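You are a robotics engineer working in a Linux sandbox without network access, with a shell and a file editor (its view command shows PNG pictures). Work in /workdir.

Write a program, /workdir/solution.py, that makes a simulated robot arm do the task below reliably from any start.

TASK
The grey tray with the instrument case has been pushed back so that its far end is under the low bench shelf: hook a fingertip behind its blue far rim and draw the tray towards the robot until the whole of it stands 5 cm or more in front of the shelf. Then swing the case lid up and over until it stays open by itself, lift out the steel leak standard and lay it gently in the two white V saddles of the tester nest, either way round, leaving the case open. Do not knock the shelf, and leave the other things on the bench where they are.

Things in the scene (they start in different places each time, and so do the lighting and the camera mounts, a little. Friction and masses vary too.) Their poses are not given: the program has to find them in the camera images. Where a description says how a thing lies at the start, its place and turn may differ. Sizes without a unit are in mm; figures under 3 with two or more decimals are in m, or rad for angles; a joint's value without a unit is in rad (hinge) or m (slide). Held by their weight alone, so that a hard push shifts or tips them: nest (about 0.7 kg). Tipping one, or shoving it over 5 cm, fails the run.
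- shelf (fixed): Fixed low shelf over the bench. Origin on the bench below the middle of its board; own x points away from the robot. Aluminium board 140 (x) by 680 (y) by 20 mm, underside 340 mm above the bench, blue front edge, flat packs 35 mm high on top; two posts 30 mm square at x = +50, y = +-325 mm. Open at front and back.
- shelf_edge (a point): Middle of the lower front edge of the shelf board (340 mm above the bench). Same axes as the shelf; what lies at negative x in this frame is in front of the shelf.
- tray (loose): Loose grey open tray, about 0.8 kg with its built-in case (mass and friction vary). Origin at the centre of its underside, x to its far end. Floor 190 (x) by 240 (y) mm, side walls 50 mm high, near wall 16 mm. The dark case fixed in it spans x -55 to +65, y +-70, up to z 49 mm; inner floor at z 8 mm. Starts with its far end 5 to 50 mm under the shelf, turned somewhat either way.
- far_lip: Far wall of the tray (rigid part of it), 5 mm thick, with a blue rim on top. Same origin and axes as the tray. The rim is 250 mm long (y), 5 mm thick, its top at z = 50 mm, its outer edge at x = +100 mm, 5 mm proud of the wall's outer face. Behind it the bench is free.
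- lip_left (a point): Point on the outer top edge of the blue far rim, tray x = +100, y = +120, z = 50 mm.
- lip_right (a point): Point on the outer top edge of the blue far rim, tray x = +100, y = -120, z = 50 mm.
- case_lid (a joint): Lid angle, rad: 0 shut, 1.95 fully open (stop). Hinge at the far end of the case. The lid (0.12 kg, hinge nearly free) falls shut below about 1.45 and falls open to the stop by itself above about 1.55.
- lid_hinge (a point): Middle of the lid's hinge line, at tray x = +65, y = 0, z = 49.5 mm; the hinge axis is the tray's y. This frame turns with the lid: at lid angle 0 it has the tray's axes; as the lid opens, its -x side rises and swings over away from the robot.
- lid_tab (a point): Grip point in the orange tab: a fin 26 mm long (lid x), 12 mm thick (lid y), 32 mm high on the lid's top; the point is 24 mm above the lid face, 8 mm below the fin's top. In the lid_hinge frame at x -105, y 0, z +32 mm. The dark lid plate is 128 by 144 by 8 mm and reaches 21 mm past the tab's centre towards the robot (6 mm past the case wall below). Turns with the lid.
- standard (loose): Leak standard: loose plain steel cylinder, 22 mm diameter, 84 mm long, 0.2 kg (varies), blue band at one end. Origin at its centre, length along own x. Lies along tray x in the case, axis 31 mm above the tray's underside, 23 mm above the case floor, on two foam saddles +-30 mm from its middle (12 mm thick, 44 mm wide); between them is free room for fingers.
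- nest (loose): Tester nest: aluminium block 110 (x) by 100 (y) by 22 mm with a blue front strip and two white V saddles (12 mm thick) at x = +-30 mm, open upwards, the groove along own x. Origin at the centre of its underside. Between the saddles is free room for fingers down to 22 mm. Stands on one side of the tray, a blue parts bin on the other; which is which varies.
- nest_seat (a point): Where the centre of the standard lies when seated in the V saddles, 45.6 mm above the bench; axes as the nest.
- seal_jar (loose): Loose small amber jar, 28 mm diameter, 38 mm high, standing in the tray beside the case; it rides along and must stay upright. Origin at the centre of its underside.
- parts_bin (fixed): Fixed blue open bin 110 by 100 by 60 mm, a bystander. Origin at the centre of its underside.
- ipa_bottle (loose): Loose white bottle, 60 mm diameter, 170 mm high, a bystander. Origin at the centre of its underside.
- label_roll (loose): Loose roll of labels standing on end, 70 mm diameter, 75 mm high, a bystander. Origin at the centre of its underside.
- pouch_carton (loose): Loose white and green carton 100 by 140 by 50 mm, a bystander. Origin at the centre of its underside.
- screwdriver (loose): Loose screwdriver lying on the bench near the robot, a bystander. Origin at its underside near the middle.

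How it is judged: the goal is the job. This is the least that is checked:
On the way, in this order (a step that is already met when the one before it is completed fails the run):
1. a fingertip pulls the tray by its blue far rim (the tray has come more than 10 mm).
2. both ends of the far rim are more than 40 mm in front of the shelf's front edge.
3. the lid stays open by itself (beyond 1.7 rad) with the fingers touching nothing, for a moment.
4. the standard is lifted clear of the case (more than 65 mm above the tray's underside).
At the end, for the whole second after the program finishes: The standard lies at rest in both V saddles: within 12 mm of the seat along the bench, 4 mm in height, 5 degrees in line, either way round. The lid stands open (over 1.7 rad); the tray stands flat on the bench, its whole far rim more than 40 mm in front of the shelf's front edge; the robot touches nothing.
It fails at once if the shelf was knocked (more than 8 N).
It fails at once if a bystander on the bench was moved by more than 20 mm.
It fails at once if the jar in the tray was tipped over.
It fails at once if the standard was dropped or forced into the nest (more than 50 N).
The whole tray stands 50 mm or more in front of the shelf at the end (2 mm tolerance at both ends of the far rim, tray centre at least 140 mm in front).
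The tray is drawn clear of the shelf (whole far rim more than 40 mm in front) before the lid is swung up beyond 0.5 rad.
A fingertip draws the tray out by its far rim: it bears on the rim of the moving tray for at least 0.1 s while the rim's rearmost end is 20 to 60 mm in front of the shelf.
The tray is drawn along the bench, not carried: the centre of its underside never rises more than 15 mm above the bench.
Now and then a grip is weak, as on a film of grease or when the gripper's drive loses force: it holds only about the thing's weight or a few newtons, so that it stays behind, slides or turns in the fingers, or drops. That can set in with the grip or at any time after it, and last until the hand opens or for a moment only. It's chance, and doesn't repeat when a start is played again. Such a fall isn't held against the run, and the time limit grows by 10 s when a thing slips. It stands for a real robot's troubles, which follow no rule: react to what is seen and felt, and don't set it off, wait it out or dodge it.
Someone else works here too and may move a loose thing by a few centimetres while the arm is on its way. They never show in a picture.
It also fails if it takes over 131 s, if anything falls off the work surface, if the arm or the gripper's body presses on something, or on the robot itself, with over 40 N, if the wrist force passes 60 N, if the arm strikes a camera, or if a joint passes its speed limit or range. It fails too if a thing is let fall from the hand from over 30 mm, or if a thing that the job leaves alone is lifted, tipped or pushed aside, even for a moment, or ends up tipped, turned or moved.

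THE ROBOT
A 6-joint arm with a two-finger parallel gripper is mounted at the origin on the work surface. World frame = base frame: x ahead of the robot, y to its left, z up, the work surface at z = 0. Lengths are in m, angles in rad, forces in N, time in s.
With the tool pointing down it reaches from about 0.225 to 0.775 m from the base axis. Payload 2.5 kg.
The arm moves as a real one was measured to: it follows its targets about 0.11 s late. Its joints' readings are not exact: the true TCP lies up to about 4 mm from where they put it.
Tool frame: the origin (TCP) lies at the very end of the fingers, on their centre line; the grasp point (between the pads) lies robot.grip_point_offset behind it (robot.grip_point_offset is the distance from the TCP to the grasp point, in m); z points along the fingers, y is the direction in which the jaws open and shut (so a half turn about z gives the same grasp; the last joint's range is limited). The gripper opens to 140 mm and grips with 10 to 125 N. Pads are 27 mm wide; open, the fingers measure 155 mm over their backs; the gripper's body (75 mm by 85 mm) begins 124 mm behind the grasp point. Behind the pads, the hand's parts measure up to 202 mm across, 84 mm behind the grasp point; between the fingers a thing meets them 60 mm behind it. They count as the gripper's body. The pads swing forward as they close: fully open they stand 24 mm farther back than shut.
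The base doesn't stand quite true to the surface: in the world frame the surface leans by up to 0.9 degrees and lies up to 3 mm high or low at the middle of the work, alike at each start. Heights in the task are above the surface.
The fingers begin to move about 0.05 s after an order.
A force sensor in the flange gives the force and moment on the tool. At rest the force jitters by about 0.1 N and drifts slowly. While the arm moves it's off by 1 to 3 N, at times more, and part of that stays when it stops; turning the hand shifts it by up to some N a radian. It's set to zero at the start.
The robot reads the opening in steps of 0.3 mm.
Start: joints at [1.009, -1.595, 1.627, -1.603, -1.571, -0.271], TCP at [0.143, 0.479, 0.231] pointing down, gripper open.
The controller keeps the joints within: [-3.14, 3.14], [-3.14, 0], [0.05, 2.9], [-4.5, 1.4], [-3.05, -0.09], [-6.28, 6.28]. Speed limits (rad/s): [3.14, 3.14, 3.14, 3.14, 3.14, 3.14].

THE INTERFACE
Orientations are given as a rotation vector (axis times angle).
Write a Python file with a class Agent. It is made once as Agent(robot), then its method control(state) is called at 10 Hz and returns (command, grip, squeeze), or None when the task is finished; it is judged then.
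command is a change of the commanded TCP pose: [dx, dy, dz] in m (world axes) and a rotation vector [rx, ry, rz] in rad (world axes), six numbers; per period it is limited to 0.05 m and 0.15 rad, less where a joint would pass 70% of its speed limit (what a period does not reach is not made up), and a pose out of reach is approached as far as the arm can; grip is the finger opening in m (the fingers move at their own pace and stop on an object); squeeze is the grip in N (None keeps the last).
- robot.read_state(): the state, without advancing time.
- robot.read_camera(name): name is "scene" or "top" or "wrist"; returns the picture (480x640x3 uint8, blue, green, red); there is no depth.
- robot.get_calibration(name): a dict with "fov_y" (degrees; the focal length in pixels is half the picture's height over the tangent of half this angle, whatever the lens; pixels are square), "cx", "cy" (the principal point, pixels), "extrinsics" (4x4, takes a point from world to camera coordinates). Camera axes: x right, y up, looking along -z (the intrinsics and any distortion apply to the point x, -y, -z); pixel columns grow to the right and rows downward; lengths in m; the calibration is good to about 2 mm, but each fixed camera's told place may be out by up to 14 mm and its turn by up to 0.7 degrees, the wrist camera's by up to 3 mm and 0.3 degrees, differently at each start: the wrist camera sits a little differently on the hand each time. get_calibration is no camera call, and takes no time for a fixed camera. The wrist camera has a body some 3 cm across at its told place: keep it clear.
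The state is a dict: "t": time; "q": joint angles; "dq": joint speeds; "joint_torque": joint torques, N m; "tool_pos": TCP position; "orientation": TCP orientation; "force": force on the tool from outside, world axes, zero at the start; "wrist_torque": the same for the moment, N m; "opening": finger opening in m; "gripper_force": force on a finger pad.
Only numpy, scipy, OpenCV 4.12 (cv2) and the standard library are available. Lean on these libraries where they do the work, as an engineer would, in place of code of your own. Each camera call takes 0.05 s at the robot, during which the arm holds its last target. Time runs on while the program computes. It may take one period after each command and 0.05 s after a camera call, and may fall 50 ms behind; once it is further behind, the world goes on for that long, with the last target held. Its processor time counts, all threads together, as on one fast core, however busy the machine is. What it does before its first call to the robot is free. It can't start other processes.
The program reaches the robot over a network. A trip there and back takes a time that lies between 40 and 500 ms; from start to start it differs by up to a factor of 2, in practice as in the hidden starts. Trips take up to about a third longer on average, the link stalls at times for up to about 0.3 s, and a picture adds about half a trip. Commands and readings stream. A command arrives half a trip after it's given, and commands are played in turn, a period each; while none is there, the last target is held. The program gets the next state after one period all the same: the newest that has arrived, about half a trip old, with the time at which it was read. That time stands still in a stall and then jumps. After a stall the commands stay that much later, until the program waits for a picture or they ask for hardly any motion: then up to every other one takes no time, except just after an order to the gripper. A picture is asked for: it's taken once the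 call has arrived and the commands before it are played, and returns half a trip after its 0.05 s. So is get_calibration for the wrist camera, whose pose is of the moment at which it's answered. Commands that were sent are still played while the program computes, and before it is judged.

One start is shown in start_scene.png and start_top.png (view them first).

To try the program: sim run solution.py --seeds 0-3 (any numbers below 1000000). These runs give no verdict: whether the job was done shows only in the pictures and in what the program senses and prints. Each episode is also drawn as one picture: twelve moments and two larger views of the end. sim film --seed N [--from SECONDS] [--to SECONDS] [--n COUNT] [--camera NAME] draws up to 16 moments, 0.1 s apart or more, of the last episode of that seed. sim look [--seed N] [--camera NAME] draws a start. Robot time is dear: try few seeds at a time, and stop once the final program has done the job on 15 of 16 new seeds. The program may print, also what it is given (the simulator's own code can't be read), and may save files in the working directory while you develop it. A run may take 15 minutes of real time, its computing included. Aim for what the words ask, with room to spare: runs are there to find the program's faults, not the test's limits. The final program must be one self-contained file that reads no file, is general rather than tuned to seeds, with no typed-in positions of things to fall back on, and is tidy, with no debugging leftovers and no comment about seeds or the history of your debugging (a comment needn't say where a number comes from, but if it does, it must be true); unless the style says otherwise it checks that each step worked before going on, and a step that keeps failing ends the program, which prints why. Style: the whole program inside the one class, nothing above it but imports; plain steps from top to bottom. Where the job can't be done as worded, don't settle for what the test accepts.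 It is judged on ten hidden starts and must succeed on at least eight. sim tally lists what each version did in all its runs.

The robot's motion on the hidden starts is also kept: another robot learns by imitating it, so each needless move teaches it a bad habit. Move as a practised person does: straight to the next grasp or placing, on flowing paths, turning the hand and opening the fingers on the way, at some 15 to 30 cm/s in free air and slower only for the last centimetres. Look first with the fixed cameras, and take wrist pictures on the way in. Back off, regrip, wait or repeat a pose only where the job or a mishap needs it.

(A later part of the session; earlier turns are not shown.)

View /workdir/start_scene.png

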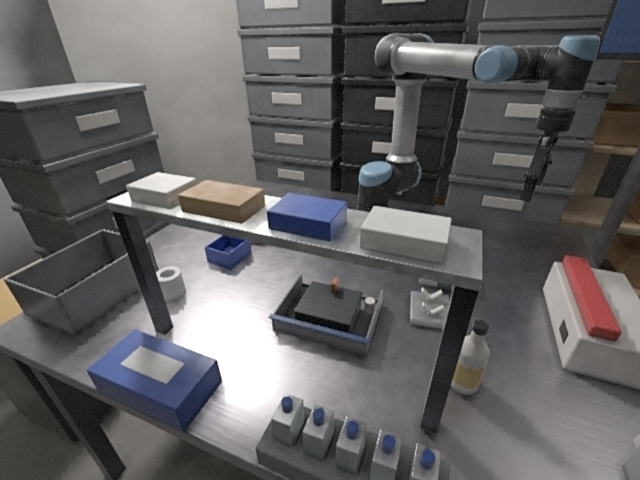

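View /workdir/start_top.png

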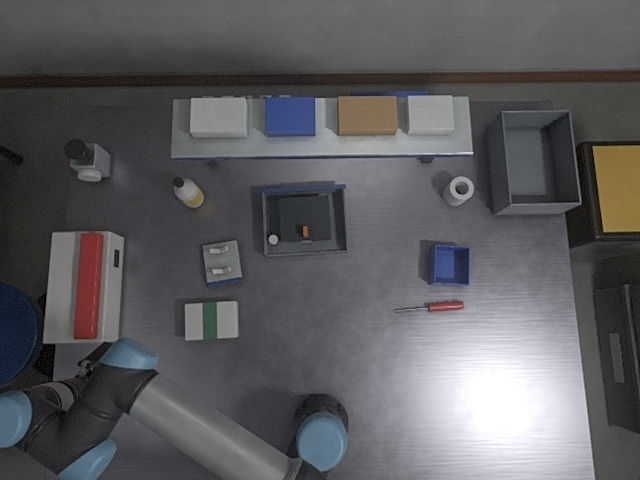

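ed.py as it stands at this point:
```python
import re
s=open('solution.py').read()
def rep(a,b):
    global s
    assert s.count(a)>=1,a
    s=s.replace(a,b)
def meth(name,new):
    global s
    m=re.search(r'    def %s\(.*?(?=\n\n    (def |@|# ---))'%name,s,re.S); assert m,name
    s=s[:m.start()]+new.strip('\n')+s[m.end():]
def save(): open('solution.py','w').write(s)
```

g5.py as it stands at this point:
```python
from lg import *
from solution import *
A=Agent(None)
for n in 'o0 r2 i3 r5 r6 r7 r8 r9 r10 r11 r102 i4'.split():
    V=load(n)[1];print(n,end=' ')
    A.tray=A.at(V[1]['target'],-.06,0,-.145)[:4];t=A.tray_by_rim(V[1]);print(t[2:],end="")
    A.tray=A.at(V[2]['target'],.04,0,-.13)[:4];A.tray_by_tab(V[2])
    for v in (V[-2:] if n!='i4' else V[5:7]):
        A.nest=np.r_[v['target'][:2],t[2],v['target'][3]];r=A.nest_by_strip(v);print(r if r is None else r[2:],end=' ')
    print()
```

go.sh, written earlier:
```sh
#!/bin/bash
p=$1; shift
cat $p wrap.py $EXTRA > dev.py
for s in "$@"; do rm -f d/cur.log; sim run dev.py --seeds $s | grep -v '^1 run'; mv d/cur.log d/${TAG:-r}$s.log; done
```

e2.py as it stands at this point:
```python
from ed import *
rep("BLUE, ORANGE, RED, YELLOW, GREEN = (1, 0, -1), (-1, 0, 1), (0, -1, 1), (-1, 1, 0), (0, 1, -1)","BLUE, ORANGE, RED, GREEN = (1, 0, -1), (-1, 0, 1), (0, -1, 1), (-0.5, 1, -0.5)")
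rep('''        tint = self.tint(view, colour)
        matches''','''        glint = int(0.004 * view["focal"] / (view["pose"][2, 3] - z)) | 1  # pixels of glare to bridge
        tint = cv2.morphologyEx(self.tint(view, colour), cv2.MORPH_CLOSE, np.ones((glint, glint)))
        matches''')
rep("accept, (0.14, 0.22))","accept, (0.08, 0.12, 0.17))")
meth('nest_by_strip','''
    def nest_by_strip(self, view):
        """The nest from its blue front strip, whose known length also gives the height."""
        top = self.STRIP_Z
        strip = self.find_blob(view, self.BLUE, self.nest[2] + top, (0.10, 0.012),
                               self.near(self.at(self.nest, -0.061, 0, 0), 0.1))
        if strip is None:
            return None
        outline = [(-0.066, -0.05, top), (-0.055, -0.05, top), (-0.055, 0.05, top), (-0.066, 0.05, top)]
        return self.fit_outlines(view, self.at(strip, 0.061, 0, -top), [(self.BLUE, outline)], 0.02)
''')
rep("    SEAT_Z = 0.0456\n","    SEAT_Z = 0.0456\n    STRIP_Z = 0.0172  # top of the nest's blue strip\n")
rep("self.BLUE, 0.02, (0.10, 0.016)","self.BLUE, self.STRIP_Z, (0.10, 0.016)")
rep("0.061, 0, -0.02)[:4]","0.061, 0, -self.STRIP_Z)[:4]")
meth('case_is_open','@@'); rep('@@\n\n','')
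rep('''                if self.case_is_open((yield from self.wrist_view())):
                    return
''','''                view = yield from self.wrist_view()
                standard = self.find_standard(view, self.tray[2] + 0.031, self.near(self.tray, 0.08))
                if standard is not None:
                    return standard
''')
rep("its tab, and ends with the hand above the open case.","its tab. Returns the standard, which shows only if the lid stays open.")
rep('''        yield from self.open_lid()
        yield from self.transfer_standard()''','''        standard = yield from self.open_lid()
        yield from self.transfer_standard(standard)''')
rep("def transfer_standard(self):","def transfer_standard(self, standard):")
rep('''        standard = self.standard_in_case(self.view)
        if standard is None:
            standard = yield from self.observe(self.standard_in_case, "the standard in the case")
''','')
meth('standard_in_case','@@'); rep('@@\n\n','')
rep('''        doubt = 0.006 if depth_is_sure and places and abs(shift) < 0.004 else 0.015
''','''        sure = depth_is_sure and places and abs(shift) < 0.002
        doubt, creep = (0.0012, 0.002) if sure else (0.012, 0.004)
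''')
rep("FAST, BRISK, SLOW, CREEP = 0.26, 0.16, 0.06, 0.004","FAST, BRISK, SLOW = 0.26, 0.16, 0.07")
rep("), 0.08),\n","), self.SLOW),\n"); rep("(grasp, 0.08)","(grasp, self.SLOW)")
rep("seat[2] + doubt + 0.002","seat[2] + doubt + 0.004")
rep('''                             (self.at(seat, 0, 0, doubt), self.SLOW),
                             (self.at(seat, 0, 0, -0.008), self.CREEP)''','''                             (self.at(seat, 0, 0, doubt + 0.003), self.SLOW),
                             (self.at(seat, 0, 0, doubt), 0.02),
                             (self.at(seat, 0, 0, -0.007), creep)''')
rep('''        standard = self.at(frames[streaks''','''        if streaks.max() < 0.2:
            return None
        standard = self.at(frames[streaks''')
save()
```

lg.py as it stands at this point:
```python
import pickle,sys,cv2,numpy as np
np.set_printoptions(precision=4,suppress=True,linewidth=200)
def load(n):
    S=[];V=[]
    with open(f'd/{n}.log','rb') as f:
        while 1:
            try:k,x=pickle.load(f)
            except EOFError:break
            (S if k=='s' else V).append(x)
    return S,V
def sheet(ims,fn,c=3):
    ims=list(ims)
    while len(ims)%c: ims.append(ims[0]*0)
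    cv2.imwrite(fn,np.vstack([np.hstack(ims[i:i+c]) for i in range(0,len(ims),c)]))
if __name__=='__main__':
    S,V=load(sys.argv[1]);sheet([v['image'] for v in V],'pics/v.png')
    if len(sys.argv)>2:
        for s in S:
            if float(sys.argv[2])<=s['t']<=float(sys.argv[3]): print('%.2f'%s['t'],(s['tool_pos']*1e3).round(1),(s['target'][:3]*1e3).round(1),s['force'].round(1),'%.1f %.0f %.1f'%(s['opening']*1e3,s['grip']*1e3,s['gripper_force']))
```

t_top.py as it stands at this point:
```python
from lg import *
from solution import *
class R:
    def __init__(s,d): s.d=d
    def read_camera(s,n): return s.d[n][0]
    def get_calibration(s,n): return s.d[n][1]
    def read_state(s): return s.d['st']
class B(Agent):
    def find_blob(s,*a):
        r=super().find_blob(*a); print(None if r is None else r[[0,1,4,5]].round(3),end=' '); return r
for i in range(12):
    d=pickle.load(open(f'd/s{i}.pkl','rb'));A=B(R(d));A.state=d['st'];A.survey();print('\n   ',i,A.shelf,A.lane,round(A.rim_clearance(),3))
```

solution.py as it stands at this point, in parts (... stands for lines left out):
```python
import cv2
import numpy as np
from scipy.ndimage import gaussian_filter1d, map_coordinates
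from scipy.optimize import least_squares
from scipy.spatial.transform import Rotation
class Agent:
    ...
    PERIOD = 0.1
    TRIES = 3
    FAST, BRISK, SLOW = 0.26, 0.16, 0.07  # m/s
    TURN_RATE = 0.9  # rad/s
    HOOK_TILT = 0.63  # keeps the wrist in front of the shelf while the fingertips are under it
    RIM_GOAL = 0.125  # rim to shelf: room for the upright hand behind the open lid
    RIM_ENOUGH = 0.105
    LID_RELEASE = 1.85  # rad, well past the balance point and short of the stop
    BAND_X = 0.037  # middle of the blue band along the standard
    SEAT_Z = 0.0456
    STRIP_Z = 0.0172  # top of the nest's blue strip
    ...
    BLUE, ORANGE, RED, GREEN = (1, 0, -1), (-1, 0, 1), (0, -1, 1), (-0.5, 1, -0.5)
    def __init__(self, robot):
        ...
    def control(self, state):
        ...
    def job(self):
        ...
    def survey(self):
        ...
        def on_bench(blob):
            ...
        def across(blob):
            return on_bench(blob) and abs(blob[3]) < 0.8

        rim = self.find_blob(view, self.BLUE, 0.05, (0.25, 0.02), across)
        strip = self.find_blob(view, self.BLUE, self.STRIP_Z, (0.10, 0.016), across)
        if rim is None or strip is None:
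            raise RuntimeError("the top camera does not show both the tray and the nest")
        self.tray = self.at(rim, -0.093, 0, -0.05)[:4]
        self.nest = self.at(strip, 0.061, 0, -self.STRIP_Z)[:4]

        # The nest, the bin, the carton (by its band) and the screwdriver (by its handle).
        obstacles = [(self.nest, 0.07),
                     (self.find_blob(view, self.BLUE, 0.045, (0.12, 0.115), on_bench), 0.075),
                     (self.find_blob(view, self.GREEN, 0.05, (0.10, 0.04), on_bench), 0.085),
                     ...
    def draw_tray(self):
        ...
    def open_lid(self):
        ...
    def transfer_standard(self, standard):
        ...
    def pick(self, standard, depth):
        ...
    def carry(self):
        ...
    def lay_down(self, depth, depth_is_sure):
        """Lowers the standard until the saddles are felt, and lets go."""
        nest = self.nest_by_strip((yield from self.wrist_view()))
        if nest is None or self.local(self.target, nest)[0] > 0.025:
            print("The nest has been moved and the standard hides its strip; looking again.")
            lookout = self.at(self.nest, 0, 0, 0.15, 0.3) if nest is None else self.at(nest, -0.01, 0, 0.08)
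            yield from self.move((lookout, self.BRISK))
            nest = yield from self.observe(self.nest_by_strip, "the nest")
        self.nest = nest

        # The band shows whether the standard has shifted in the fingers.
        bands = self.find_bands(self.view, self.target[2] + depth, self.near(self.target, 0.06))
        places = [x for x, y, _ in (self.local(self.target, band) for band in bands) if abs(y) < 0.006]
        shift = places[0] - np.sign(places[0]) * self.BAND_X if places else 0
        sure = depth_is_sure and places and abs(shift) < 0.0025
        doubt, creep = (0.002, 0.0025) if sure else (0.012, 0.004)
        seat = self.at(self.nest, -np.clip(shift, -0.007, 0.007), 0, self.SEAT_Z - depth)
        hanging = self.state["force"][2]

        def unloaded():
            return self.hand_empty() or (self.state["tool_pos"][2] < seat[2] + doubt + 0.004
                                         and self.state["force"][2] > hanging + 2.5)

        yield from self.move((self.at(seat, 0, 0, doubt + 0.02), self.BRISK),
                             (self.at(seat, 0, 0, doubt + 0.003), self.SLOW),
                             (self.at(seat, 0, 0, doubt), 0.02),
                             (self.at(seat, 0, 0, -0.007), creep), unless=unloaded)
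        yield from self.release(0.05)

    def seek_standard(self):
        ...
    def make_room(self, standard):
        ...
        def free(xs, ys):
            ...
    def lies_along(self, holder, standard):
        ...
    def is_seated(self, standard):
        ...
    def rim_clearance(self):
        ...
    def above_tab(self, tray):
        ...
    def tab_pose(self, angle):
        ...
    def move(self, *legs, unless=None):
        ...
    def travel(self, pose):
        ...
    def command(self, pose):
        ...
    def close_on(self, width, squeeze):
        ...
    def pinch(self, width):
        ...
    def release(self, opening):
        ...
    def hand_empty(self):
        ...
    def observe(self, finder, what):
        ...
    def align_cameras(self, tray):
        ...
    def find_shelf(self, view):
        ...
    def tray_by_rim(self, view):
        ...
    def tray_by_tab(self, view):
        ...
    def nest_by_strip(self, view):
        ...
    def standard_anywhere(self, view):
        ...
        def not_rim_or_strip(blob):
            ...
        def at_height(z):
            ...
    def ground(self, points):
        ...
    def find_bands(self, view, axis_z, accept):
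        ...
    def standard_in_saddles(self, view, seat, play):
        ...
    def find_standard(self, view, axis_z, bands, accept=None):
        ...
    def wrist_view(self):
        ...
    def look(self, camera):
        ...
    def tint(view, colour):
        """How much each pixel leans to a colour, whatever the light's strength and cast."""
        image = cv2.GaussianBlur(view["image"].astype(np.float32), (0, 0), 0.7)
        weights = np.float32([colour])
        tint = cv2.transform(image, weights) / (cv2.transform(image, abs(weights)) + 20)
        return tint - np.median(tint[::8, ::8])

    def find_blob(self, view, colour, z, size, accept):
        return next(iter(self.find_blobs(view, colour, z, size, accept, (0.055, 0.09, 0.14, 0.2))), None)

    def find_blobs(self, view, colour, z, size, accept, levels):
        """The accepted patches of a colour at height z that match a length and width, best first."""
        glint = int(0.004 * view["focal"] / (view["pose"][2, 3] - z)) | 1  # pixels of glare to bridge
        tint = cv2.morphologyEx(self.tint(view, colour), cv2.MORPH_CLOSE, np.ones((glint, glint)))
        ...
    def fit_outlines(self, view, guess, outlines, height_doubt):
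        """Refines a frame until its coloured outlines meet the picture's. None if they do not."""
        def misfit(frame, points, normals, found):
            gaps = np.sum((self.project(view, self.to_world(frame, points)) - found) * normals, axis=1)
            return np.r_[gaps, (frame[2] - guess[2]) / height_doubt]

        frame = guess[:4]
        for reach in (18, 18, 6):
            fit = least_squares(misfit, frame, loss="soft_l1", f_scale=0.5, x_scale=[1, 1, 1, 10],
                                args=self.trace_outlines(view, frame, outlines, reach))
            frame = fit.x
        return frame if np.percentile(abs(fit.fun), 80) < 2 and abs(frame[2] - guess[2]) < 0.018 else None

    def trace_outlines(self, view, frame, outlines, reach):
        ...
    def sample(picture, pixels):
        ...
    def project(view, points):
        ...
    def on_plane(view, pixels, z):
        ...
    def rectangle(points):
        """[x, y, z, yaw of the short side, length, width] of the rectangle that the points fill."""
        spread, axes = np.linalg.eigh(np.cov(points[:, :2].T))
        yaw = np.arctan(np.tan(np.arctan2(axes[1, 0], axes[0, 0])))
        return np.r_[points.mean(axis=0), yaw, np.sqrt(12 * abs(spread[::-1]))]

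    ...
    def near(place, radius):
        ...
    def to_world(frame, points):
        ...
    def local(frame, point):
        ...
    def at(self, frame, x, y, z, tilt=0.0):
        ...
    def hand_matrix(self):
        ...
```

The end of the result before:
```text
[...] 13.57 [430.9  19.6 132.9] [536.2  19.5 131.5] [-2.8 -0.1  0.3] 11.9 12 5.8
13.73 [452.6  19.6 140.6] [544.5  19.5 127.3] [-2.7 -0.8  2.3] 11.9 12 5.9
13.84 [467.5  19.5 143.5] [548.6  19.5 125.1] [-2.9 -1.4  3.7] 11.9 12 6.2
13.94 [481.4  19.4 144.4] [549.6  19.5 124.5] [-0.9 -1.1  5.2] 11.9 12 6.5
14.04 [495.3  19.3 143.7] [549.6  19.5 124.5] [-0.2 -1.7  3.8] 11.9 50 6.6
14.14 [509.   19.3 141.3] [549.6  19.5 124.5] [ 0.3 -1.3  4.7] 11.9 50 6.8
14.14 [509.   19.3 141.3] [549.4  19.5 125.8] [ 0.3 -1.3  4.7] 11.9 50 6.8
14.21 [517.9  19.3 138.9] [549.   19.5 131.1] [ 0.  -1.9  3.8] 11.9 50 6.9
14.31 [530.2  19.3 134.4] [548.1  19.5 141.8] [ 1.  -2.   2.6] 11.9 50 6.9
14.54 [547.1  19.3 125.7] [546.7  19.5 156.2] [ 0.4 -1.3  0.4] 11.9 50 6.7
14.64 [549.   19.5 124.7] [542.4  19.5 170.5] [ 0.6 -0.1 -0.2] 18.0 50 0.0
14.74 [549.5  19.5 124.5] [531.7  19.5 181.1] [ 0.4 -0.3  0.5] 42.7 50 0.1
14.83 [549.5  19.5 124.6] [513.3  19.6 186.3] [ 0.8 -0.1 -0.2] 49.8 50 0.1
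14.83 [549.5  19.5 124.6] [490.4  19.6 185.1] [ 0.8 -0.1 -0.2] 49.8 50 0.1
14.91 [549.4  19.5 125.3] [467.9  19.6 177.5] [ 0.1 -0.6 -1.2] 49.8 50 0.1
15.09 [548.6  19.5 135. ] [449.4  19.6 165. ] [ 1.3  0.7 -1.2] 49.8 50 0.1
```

```bash
cd /workdir; cat > g6.py <<'E'
from lg import *
from solution import *
class B(Agent):
    def trace_outlines(s,v,f,o,r):
        p,n,fo=super().trace_outlines(v,f,o,r);print(f,'\n',fo[[0,4,8,11,12,17,23,24,28,31,35]].round(1).tolist());return p,n,fo
A=B(None)
for n in 'r7','i4':
    V=load(n)[1];A.tray=A.at(V[1]['target'],-.06,0,-.145)[:4];print(A.tray_by_rim(V[1]))
E
python3 g6.py; python3 lg.py p0 17.8 19.6
```

```text
[0.5718 0.0631 0.     0.0888] 
 [[57.5, 187.9], [78.8, 181.4], [70.2, 189.5], [61.3, 196.8], [123.9, 197.9], [262.0, 198.9], [428.3, 199.7], [499.4, 196.6], [502.2, 194.0], [503.1, 191.6], [501.9, 187.6]]
[0.5694 0.0727 0.0056 0.0721] 
 [[78.6, 184.8], [61.1, 196.5], [72.4, 195.3], [62.5, 202.6], [134.2, 198.1], [275.0, 198.7], [443.4, 199.9], [504.6, 200.4], [512.3, 200.0], [513.6, 197.8], [515.0, 194.6]]
[0.5602 0.0746 0.0143 0.0721] 
 [[73.4, 184.6], [66.3, 192.0], [71.3, 193.7], [73.1, 195.9], [132.1, 198.0], [278.6, 198.6], [453.8, 200.1], [512.9, 198.7], [514.6, 195.6], [515.8, 193.1], [517.3, 189.8]]
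[0.5598 0.0746 0.0147 0.0719]
[ 0.582  -0.0345  0.     -0.0824] 
 [[99.1, 188.1], [99.8, 191.4], [100.2, 194.9], [101.2, 197.1], [143.9, 206.1], [279.5, 205.7], [442.5, 205.0], [496.9, 200.5], [497.9, 197.3], [498.8, 195.1], [500.1, 192.0]]
[ 0.5947 -0.0312 -0.0093 -0.0829] 
 [[101.3, 197.4], [102.8, 200.2], [104.2, 203.0], [105.1, 205.1], [157.6, 206.0], [287.1, 205.7], [442.9, 204.8], [495.2, 203.3], [496.9, 200.7], [497.5, 198.4], [498.7, 195.5]]
[ 0.5943 -0.0313 -0.0091 -0.0829] 
 [[101.3, 197.2], [102.8, 200.0], [104.0, 202.9], [105.1, 204.9], [157.2, 206.2], [286.9, 205.9], [442.8, 205.0], [495.3, 203.3], [496.9, 200.6], [497.5, 198.4], [498.7, 195.4]]
[ 0.5944 -0.0314 -0.009  -0.0828]
17.84 [415.9  21.5  24.3] [415.9  21.5  15.5] [-6.5 -4.7 -0.1] 49.8 0 0.0
17.88 [415.9  21.5  22.1] [415.9  21.5  15.5] [-6.3 -5.1 -0.9] 49.8 0 0.0
17.98 [415.9  21.5  18.2] [415.9  21.5  15.5] [-6.8 -5.5  0. ] 49.8 0 0.0
18.14 [415.9  21.5  15.8] [415.9  21.5  15.5] [-6.1 -5.6  0.5] 49.8 0 0.0
18.25 [415.9  21.5  15.5] [415.9  21.5  15.5] [-6.4 -5.6  0.2] 35.9 0 0.0
18.29 [415.9  21.5  15.5] [415.9  21.5  15.5] [-6.  -5.4 -0. ] 25.4 0 0.0
18.38 [416.   21.4  15.6] [415.9  21.5  16.8] [-6.9 -5.9  2. ] 20.7 0 17.9
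18.53 [416.   21.4  15.6] [415.9  21.5  22.2] [-6.3 -6.2  1.5] 20.7 0 17.8
18.63 [416.   21.4  15.6] [415.9  21.5  32.8] [-5.7 -6.4 -0.5] 21.7 0 6.2
18.72 [416.   21.4  15.5] [415.9  21.5  47.5] [-6.  -6.2  0.1] 21.7 0 5.7
18.78 [416.   21.4  15.5] [416.   20.3  63. ] [-6.  -6.   0.1] 21.7 0 5.7
18.92 [415.9  21.5  15.6] [416.5  14.6  76.4] [-6.1 -6.  -0.9] 21.7 0 5.6
19.02 [415.8  21.5  17. ] [417.7   1.3  86.5] [-6.2 -6.4 -1.6] 21.7 0 5.5
19.12 [415.7  21.5  21.9] [419.4 -19.3  93.3] [-6.9 -6.2 -1.3] 21.7 0 5.0
19.23 [415.8  21.5  32.5] [421.5 -43.8  98.2] [-7.6 -4.8  0.2] 20.3 0 2.1
19.33 [416.1  21.2  46.3] [421.3 -42.5  98.2] [-7.7 -6.2 -2.2] 0.3 50 0.0
19.43 [416.2  19.9  60. ] [420.9 -37.3  98.1] [-6.4 -4.6 -0.8] 0.0 50 0.0
19.48 [416.5  17.4  68.2] [420.  -26.7  97.8] [-7.3 -4.5 -0.4] 0.0 50 0.0
```

```bash
cd /workdir; cat > e9.py <<'E'
from ed import *
rep('''        return np.r_[points.mean(axis=0), yaw,''','''        centre = points.mean(axis=0)
        along = (points[:, :2] - centre[:2]) @ axes[:, 1]
        centre[:2] += axes[:, 1] * (along.min() + along.max()) / 2  # glare may thin out one end
        return np.r_[centre, yaw,''')
rep("(18, 18, 6)","(20, 12, 12)")
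rep("doubt + 0.004\n","doubt + 0.002\n");rep("hanging + 2.5","hanging + 1.8");rep("(0.002, 0.0025) if","(0.0015, 0.002) if")
save()
E
python3 e9.py; python3 g5.py; python3 t_top.py | grep -c None; sim run solution.py --seeds 200-207 | grep -v drawn
```

```text
o0 [-0.0035  0.0478][-0.0062 -0.168 ] [-0.0067 -0.0995] 
r2 [-0.0059 -0.12  ][-0.0028 -0.2224] [-0.0027 -0.2247] 
i3 [-0.0051 -0.0901][-0.0064 -0.1436] [-0.0063 -0.1278] 
r5 [-0.0071 -0.1204][-0.0098 -0.3115] [-0.0098 -0.3127] 
r6 [-0.0038 -0.0455][-0.0092 -0.0482] [-0.0094 -0.0494] 
r7 [-0.0041  0.0722][-0.0092  0.3541] [-0.009   0.3568] 
r8 [-0.0049 -0.0449][-0.0011  0.0963] [-0.001   0.0874] 
r9 [-0.005   0.0897][-0.0005  0.1689] [-0.0004  0.168 ] 
r10 [-0.0069  0.0716][-0.0112  0.2817] [-0.0111  0.2776] 
r11 [-0.0043 -0.099 ][-0.0112  0.0304] [-0.0113  0.03  ] 
r102 [-0.0091  0.0091][-0.0035  0.16  ] [-0.0045  0.156 ] 
i4 [-0.009  -0.0829]None [-0.0026  0.0806] 
2
seed 200: ran (26.76 s, 0.07 s of it while the program computed)
  peaks (forces smoothed over 0.04 s; joint_speed as a share of its limit): {'wrist_N': 4.34, 'joint_speed': 0.59}
  printed:
    Done: the tray stands 127 mm in front of the shelf, and the standard lies 0.8 mm from the middle of its seat.
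seed 201: ran (26.54 s, 0.07 s of it while the program computed)
  peaks (forces smoothed over 0.04 s; joint_speed as a share of its limit): {'wrist_N': 3.66, 'joint_speed': 0.58}
  printed:
    Done: the tray stands 123 mm in front of the shelf, and the standard lies 0.4 mm from the middle of its seat.
seed 202: ran (25.07 s, 0.07 s of it while the program computed)
  peaks (forces smoothed over 0.04 s; joint_speed as a share of its limit): {'wrist_N': 6.15, 'joint_speed': 0.58}
  printed:
    Done: the tray stands 122 mm in front of the shelf, and the standard lies 0.6 mm from the middle of its seat.
seed 203: ran (26.99 s, 0.07 s of it while the program computed)
  peaks (forces smoothed over 0.04 s; joint_speed as a share of its limit): {'wrist_N': 3.67, 'joint_speed': 0.58}; upsets: ['nest was moved 23 mm at 20.4 s']
  printed:
    Done: the tray stands 122 mm in front of the shelf, and the standard lies 0.8 mm from the middle of its seat.
seed 204: ran (26.73 s, 0.06 s of it while the program computed)
  peaks (forces smoothed over 0.04 s; joint_speed as a share of its limit): {'wrist_N': 9.32, 'joint_speed': 0.58}
  printed:
    Done: the tray stands 122 mm in front of the shelf, and the standard lies 1.0 mm from the middle of its seat.
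seed 205: ran (27.17 s, 0.07 s of it while the program computed)
  peaks (forces smoothed over 0.04 s; joint_speed as a share of its limit): {'wrist_N': 5.25, 'joint_speed': 0.54}; upsets: ['nest was moved 21 mm at 19.9 s']
  printed:
    Done: the tray stands 127 mm in front of the shelf, and the standard lies 3.1 mm from the middle of its seat.
seed 206: ran (27.23 s, 0.07 s of it while the program computed)
  peaks (forces smoothed over 0.04 s; joint_speed as a share of its limit): {'wrist_N': 9.71, 'joint_speed': 0.58}; upsets: ['nest was moved 22 mm at 19.8 s']
  printed:
    Done: the tray stands 125 mm in front of the shelf, and the standard lies 1.0 mm from the middle of its seat.
seed 207: ran (26.59 s, 0.07 s of it while the program computed)
  peaks (forces smoothed over 0.04 s; joint_speed as a share of its limit): {'wrist_N': 5.52, 'joint_speed': 0.59}; upsets: ['nest was moved 16 mm at 7.8 s']
  printed:
    Done: the tray stands 126 mm in front of the shelf, and the standard lies 1.2 mm from the middle of its seat.
8 run
```

```bash
cd /workdir; python3 t_top.py | grep -A1 None; cat > ends.py <<'E'
from lg import *
import glob,os
ims=[]
for s in sys.argv[1:]:
    f=max(glob.glob(f'pics/film_*_{s}.png'),key=os.path.getmtime);im=cv2.imread(f)[675:]
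    im=np.hstack([im[50:380,150:470],im[80:410,700:1100]]);cv2.putText(im,s,(5,20),0,.7,(0,255,255),2);ims.append(im)
sheet(ims,'pics/v.png',2)
E
python3 ends.py $(seq 200 207); cat > g7.py <<'E'
from lg import *
from solution import *
for i,p in enumerate([(192,326),(198,321),(213,323),(213,297),(208,330),(223,312),(195,335),(201,324),(203,303),(207,324),(202,306),(216,329)]):
    d=pickle.load(open(f'd/s{i}.pkl','rb'));v={'image':d['top'][0]}
    print(v['image'][p[1],p[0]],[round(float(Agent.tint(v,c)[p[1],p[0]]),3) for c in (Agent.GREEN,(-.25,1,-.75))])
E
python3 g7.py
```

View /workdir/pics/v.png

```text
[0.655 0.062 0.241 0.018] [ 0.396 -0.267  0.099  0.017] [0.434 0.263 0.121 0.119] None [ 0.353 -0.387  0.099  0.025] 
    0 [ 0.6306  0.0127  0.35   -0.0119] [-0.0458  0.0332] -0.037
--
[0.68  0.059 0.249 0.02 ] [0.415 0.339 0.101 0.016] [ 0.408 -0.342  0.118  0.113] None [ 0.297 -0.364  0.097  0.024] 
    9 [ 0.6569  0.0066  0.35   -0.0085] [-0.069   0.1241] -0.043
[105 114  97] [0.059, 0.063]
[119 136 104] [0.092, 0.101]
[ 98 109  87] [0.077, 0.088]
[103 116  88] [0.098, 0.111]
[ 90 105  77] [0.111, 0.123]
[124 135 109] [0.077, 0.089]
[103 115  87] [0.095, 0.11]
[88 99 75] [0.082, 0.096]
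[71 82 60] [0.107, 0.117]
[110 119 100] [0.055, 0.065]
[111 119  97] [0.069, 0.077]
[64 73 54] [0.088, 0.103]
```

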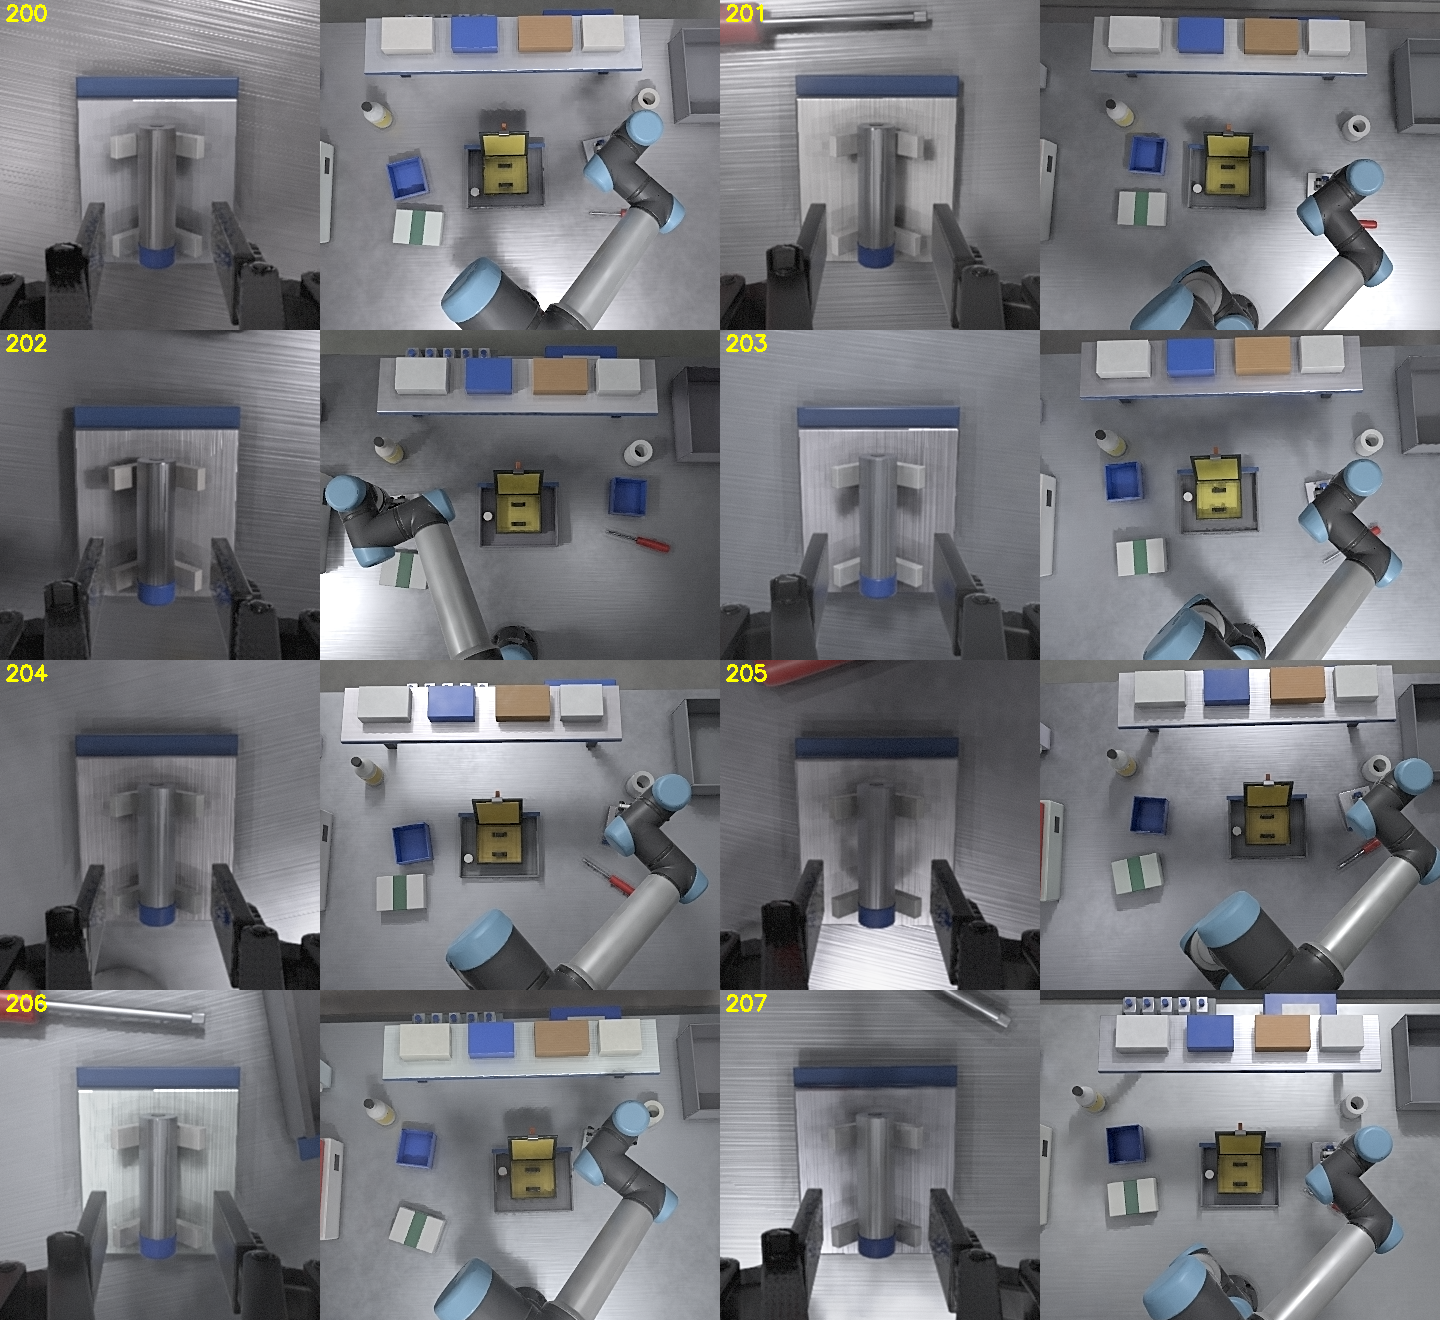

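```bash
cd /workdir; cat > e10.py <<'E'
from ed import *
rep('''def find_blob(self, view, colour, z, size, accept):
        return next(iter(self.find_blobs(view, colour, z, size, accept, (0.055, 0.09, 0.14, 0.2))), None)''','''def find_blob(self, view, colour, z, size, accept, levels=(0.055, 0.09, 0.14, 0.2)):
        return next(iter(self.find_blobs(view, colour, z, size, accept, levels)), None)''')
rep("(0.10, 0.04), on_bench)","(0.10, 0.04), on_bench, (0.028, 0.05))")
save()
E
python3 e10.py; python3 t_top.py | grep -v '^  ' | cut -d'[' -f5; sim run solution.py --seeds 300-307 | grep -v 'drawn\|printed'
```

```text
0.287 0.346 0.1   0.038] 
0.288 0.357 0.099 0.035] 
0.288 0.288 0.101 0.039] 
0.327 0.311 0.1   0.037] 
0.258 0.326 0.098 0.039] 
0.304 0.264 0.099 0.041] 
0.245 0.327 0.102 0.041] 
0.269 0.338 0.104 0.041] 
0.328 0.294 0.101 0.039] 
0.303 0.321 0.099 0.037] 
0.293 0.323 0.099 0.04 ] 
0.25  0.31  0.103 0.039] 
seed 300: ran (24.88 s, 0.07 s of it while the program computed)
  peaks (forces smoothed over 0.04 s; joint_speed as a share of its limit): {'wrist_N': 3.02, 'joint_speed': 0.6}; upsets: ['nest was moved 15 mm at 2.2 s']
    Done: the tray stands 122 mm in front of the shelf, and the standard lies 0.3 mm from the middle of its seat.
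seed 301: ran (25.66 s, 0.07 s of it while the program computed)
  peaks (forces smoothed over 0.04 s; joint_speed as a share of its limit): {'wrist_N': 3.08, 'joint_speed': 0.6}; upsets: ['nest was moved 23 mm at 2.4 s']
    Done: the tray stands 123 mm in front of the shelf, and the standard lies 0.8 mm from the middle of its seat.
seed 302: ran (26.17 s, 0.07 s of it while the program computed)
  peaks (forces smoothed over 0.04 s; joint_speed as a share of its limit): {'wrist_N': 41.61, 'joint_speed': 0.56}; upsets: ['nest was moved 35 mm at 2.5 s']
    Done: the tray stands 120 mm in front of the shelf, and the standard lies 2.5 mm from the middle of its seat.
seed 303: ran (27.17 s, 0.07 s of it while the program computed)
  peaks (forces smoothed over 0.04 s; joint_speed as a share of its limit): {'wrist_N': 4.28, 'joint_speed': 0.56}
    Done: the tray stands 126 mm in front of the shelf, and the standard lies 1.8 mm from the middle of its seat.
seed 304: ran (25.87 s, 0.06 s of it while the program computed)
  peaks (forces smoothed over 0.04 s; joint_speed as a share of its limit): {'wrist_N': 5.02, 'joint_speed': 0.61}
    Done: the tray stands 122 mm in front of the shelf, and the standard lies 3.3 mm from the middle of its seat.
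seed 305: ran (31.95 s, 0.12 s of it while the program computed)
  peaks (forces smoothed over 0.04 s; joint_speed as a share of its limit): {'wrist_N': 13.23, 'joint_speed': 0.6}; upsets: ['nest was moved 32 mm at 2.0 s']
    The standard slipped; taking it up again.
    Done: the tray stands 127 mm in front of the shelf, and the standard lies 1.9 mm from the middle of its seat.
seed 306: ran (26.3 s, 0.07 s of it while the program computed)
  peaks (forces smoothed over 0.04 s; joint_speed as a share of its limit): {'wrist_N': 4.14, 'joint_speed': 0.59}; upsets: ['nest was moved 31 mm at 2.0 s']
    Done: the tray stands 124 mm in front of the shelf, and the standard lies 1.6 mm from the middle of its seat.
seed 307: ran (27.97 s, 0.06 s of it while the program computed)
  peaks (forces smoothed over 0.04 s; joint_speed as a share of its limit): {'wrist_N': 10.3, 'joint_speed': 0.57}
    Done: the tray stands 127 mm in front of the shelf, and the standard lies 2.2 mm from the middle of its seat.
8 run
```

```bash
cd /workdir; ./go.sh solution.py 302; python3 lg.py r302 20 25; python3 -c "
from lg import *
sheet([v['image'] for v in load('r302')[1]],'pics/v.png')"
```

View /workdir/pics/v.png

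```text
seed 302: ran (25.77 s, 0.07 s of it while the program computed)
  peaks (forces smoothed over 0.04 s; joint_speed as a share of its limit): {'wrist_N': 31.1, 'joint_speed': 0.56}; upsets: ['nest was moved 35 mm at 2.5 s']
  printed:
    shelf [ 0.6685 -0.2036  0.35    0.0048] tray [ 0.5913 -0.0267  0.      0.0505] nest [0.5144 0.3233 0.     0.1347] lane [-0.1035  0.0304]
    4.6 tray_by_rim [ 0.5824 -0.0212 -0.0046  0.0375] prior [ 0.5913 -0.0267  0.      0.0505]
    9.9 tray_by_tab [ 0.4355 -0.0229 -0.0047  0.0182] prior [ 0.4336 -0.0208 -0.0046  0.0048]
    nest [ 0.4702  0.3475 -0.0013  0.138 ] moved [-0.0352  0.0176  0.0034  0.0033]
    seated? [0.0016 0.0002 0.0456] -0.024 nest [ 0.4722  0.3489 -0.0012  0.1397]
    Done: the tray stands 120 mm in front of the shelf, and the standard lies 1.6 mm from the middle of its seat.
seed 302 drawn, picture: /workdir/pics/film_55_302.png
20.04 [478.2 203.2  98.2] [504.5 326.   90.6] [-1.5  1.5 -3.6] 20.7 0 16.6
20.14 [483.7 228.6  96.6] [505.3 329.5  90.4] [-0.2  1.3 -3.5] 20.7 0 16.6
20.26 [490.1 258.2  94.8] [505.4 329.9  90.4] [-2.   1.8 -2.9] 20.7 0 16.6
20.34 [494.5 278.8  93.4] [505.4 329.9  90.4] [-1.7 -0.  -2.6] 20.7 0 16.6
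20.45 [499.5 302.4  91.9] [505.4 329.9  90.4] [-1.9  0.5 -1.7] 20.7 0 16.6
20.56 [502.8 318.9  90.7] [504.5 330.4  89.4] [-1.5  3.6 -2.2] 20.7 0 16.6
21.12 [505.2 329.9  90.1] [501.1 332.2  85.7] [-2.   0.7 -2.4] 20.7 0 16.6
21.25 [505.2 329.9  90.1] [494.4 335.8  78.3] [-1.4  0.9 -2.5] 20.7 0 16.6
21.40 [505.2 329.9  90.1] [485.6 340.5  68.4] [-2.   0.5 -2.6] 20.7 0 16.6
21.47 [505.1 329.9  90. ] [478.1 344.5  58.4] [-1.7  0.6 -2.6] 20.7 0 16.6
21.49 [505.  330.   89.9] [473.7 346.8  49.7] [-2.1  1.2 -2.1] 20.7 0 16.6
21.49 [505.  330.   89.9] [472.2 347.7  42.8] [-2.1  1.2 -2.1] 20.7 0 16.6
21.81 [494.8 335.3  78.8] [471.9 347.8  38. ] [-1.7  1.  -2.7] 20.7 0 16.6
21.92 [494.2 335.8  78.1] [471.9 347.8  35.2] [-0.7  1.  -1.5] 20.7 0 16.6
21.98 [492.8 336.7  76.2] [471.9 347.8  33.9] [-1.1  1.4 -0. ] 20.7 0 16.7
22.07 [486.4 340.1  68.8] [471.9 347.8  33.5] [-1.4  1.1 -0.1] 20.7 0 16.6
22.20 [477.3 344.8  56.2] [471.9 347.8  33.3] [-2.1  2.4 -1.6] 20.7 0 16.6
22.27 [474.5 346.3  50.6] [471.9 347.8  33.1] [-1.3  2.1 -2.7] 20.7 0 16.6
22.39 [472.1 347.5  42.1] [471.9 347.8  32.9] [-1.4  0.8 -3. ] 20.7 0 16.6
22.51 [471.7 347.7  37.1] [471.9 347.8  32.7] [-1.   1.8 -2.7] 20.7 0 16.6
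22.62 [472.3 347.8  35.4] [471.9 347.8  32.7] [-5.1 -1.8 17.2] 20.7 50 18.2
22.71 [472.7 348.1  35.3] [471.9 347.8  32.7] [-6. -2. 23.] 20.7 50 18.7
22.82 [473.  348.2  35.2] [471.9 347.8  34. ] [-6.9 -1.9 26.9] 20.7 50 19.0
22.89 [473.1 348.3  35.2] [471.9 347.8  39.3] [-7.1 -2.1 28.6] 20.7 50 19.1
22.96 [473.2 348.3  35.1] [471.9 347.8  50. ] [-7.5 -1.9 29.4] 20.7 50 19.2
23.12 [472.  347.8  33.1] [472.  347.8  64.5] [-1.8  1.5 -0.3] 41.0 50 0.0
23.17 [471.9 347.8  32.8] [472.3 347.9  78.9] [-1.8  1.3  0.1] 49.5 50 0.0
23.31 [471.9 347.8  33.2] [472.7 348.1  89.1] [-1.4  1.5  0.3] 49.8 50 0.0
23.42 [471.8 347.7  36.5] [472.9 348.2  94.1] [-1.3  1.8 -0.8] 49.8 50 0.0
23.51 [471.8 347.7  43.2] [473.  348.2  95.3] [-2.2  1.7 -1.8] 49.8 50 0.0
23.59 [471.8 347.7  52.8] [473.  348.2  95.3] [-1.5  1.8 -0.7] 49.8 50 0.0
23.69 [472.1 347.9  66.7] [473.  348.2  95.3] [-1.   2.2  0.6] 49.8 50 0.0
23.81 [472.6 348.1  81.8] [473.  348.2  95.3] [-1.3  1.8  0.6] 49.8 50 0.0
```

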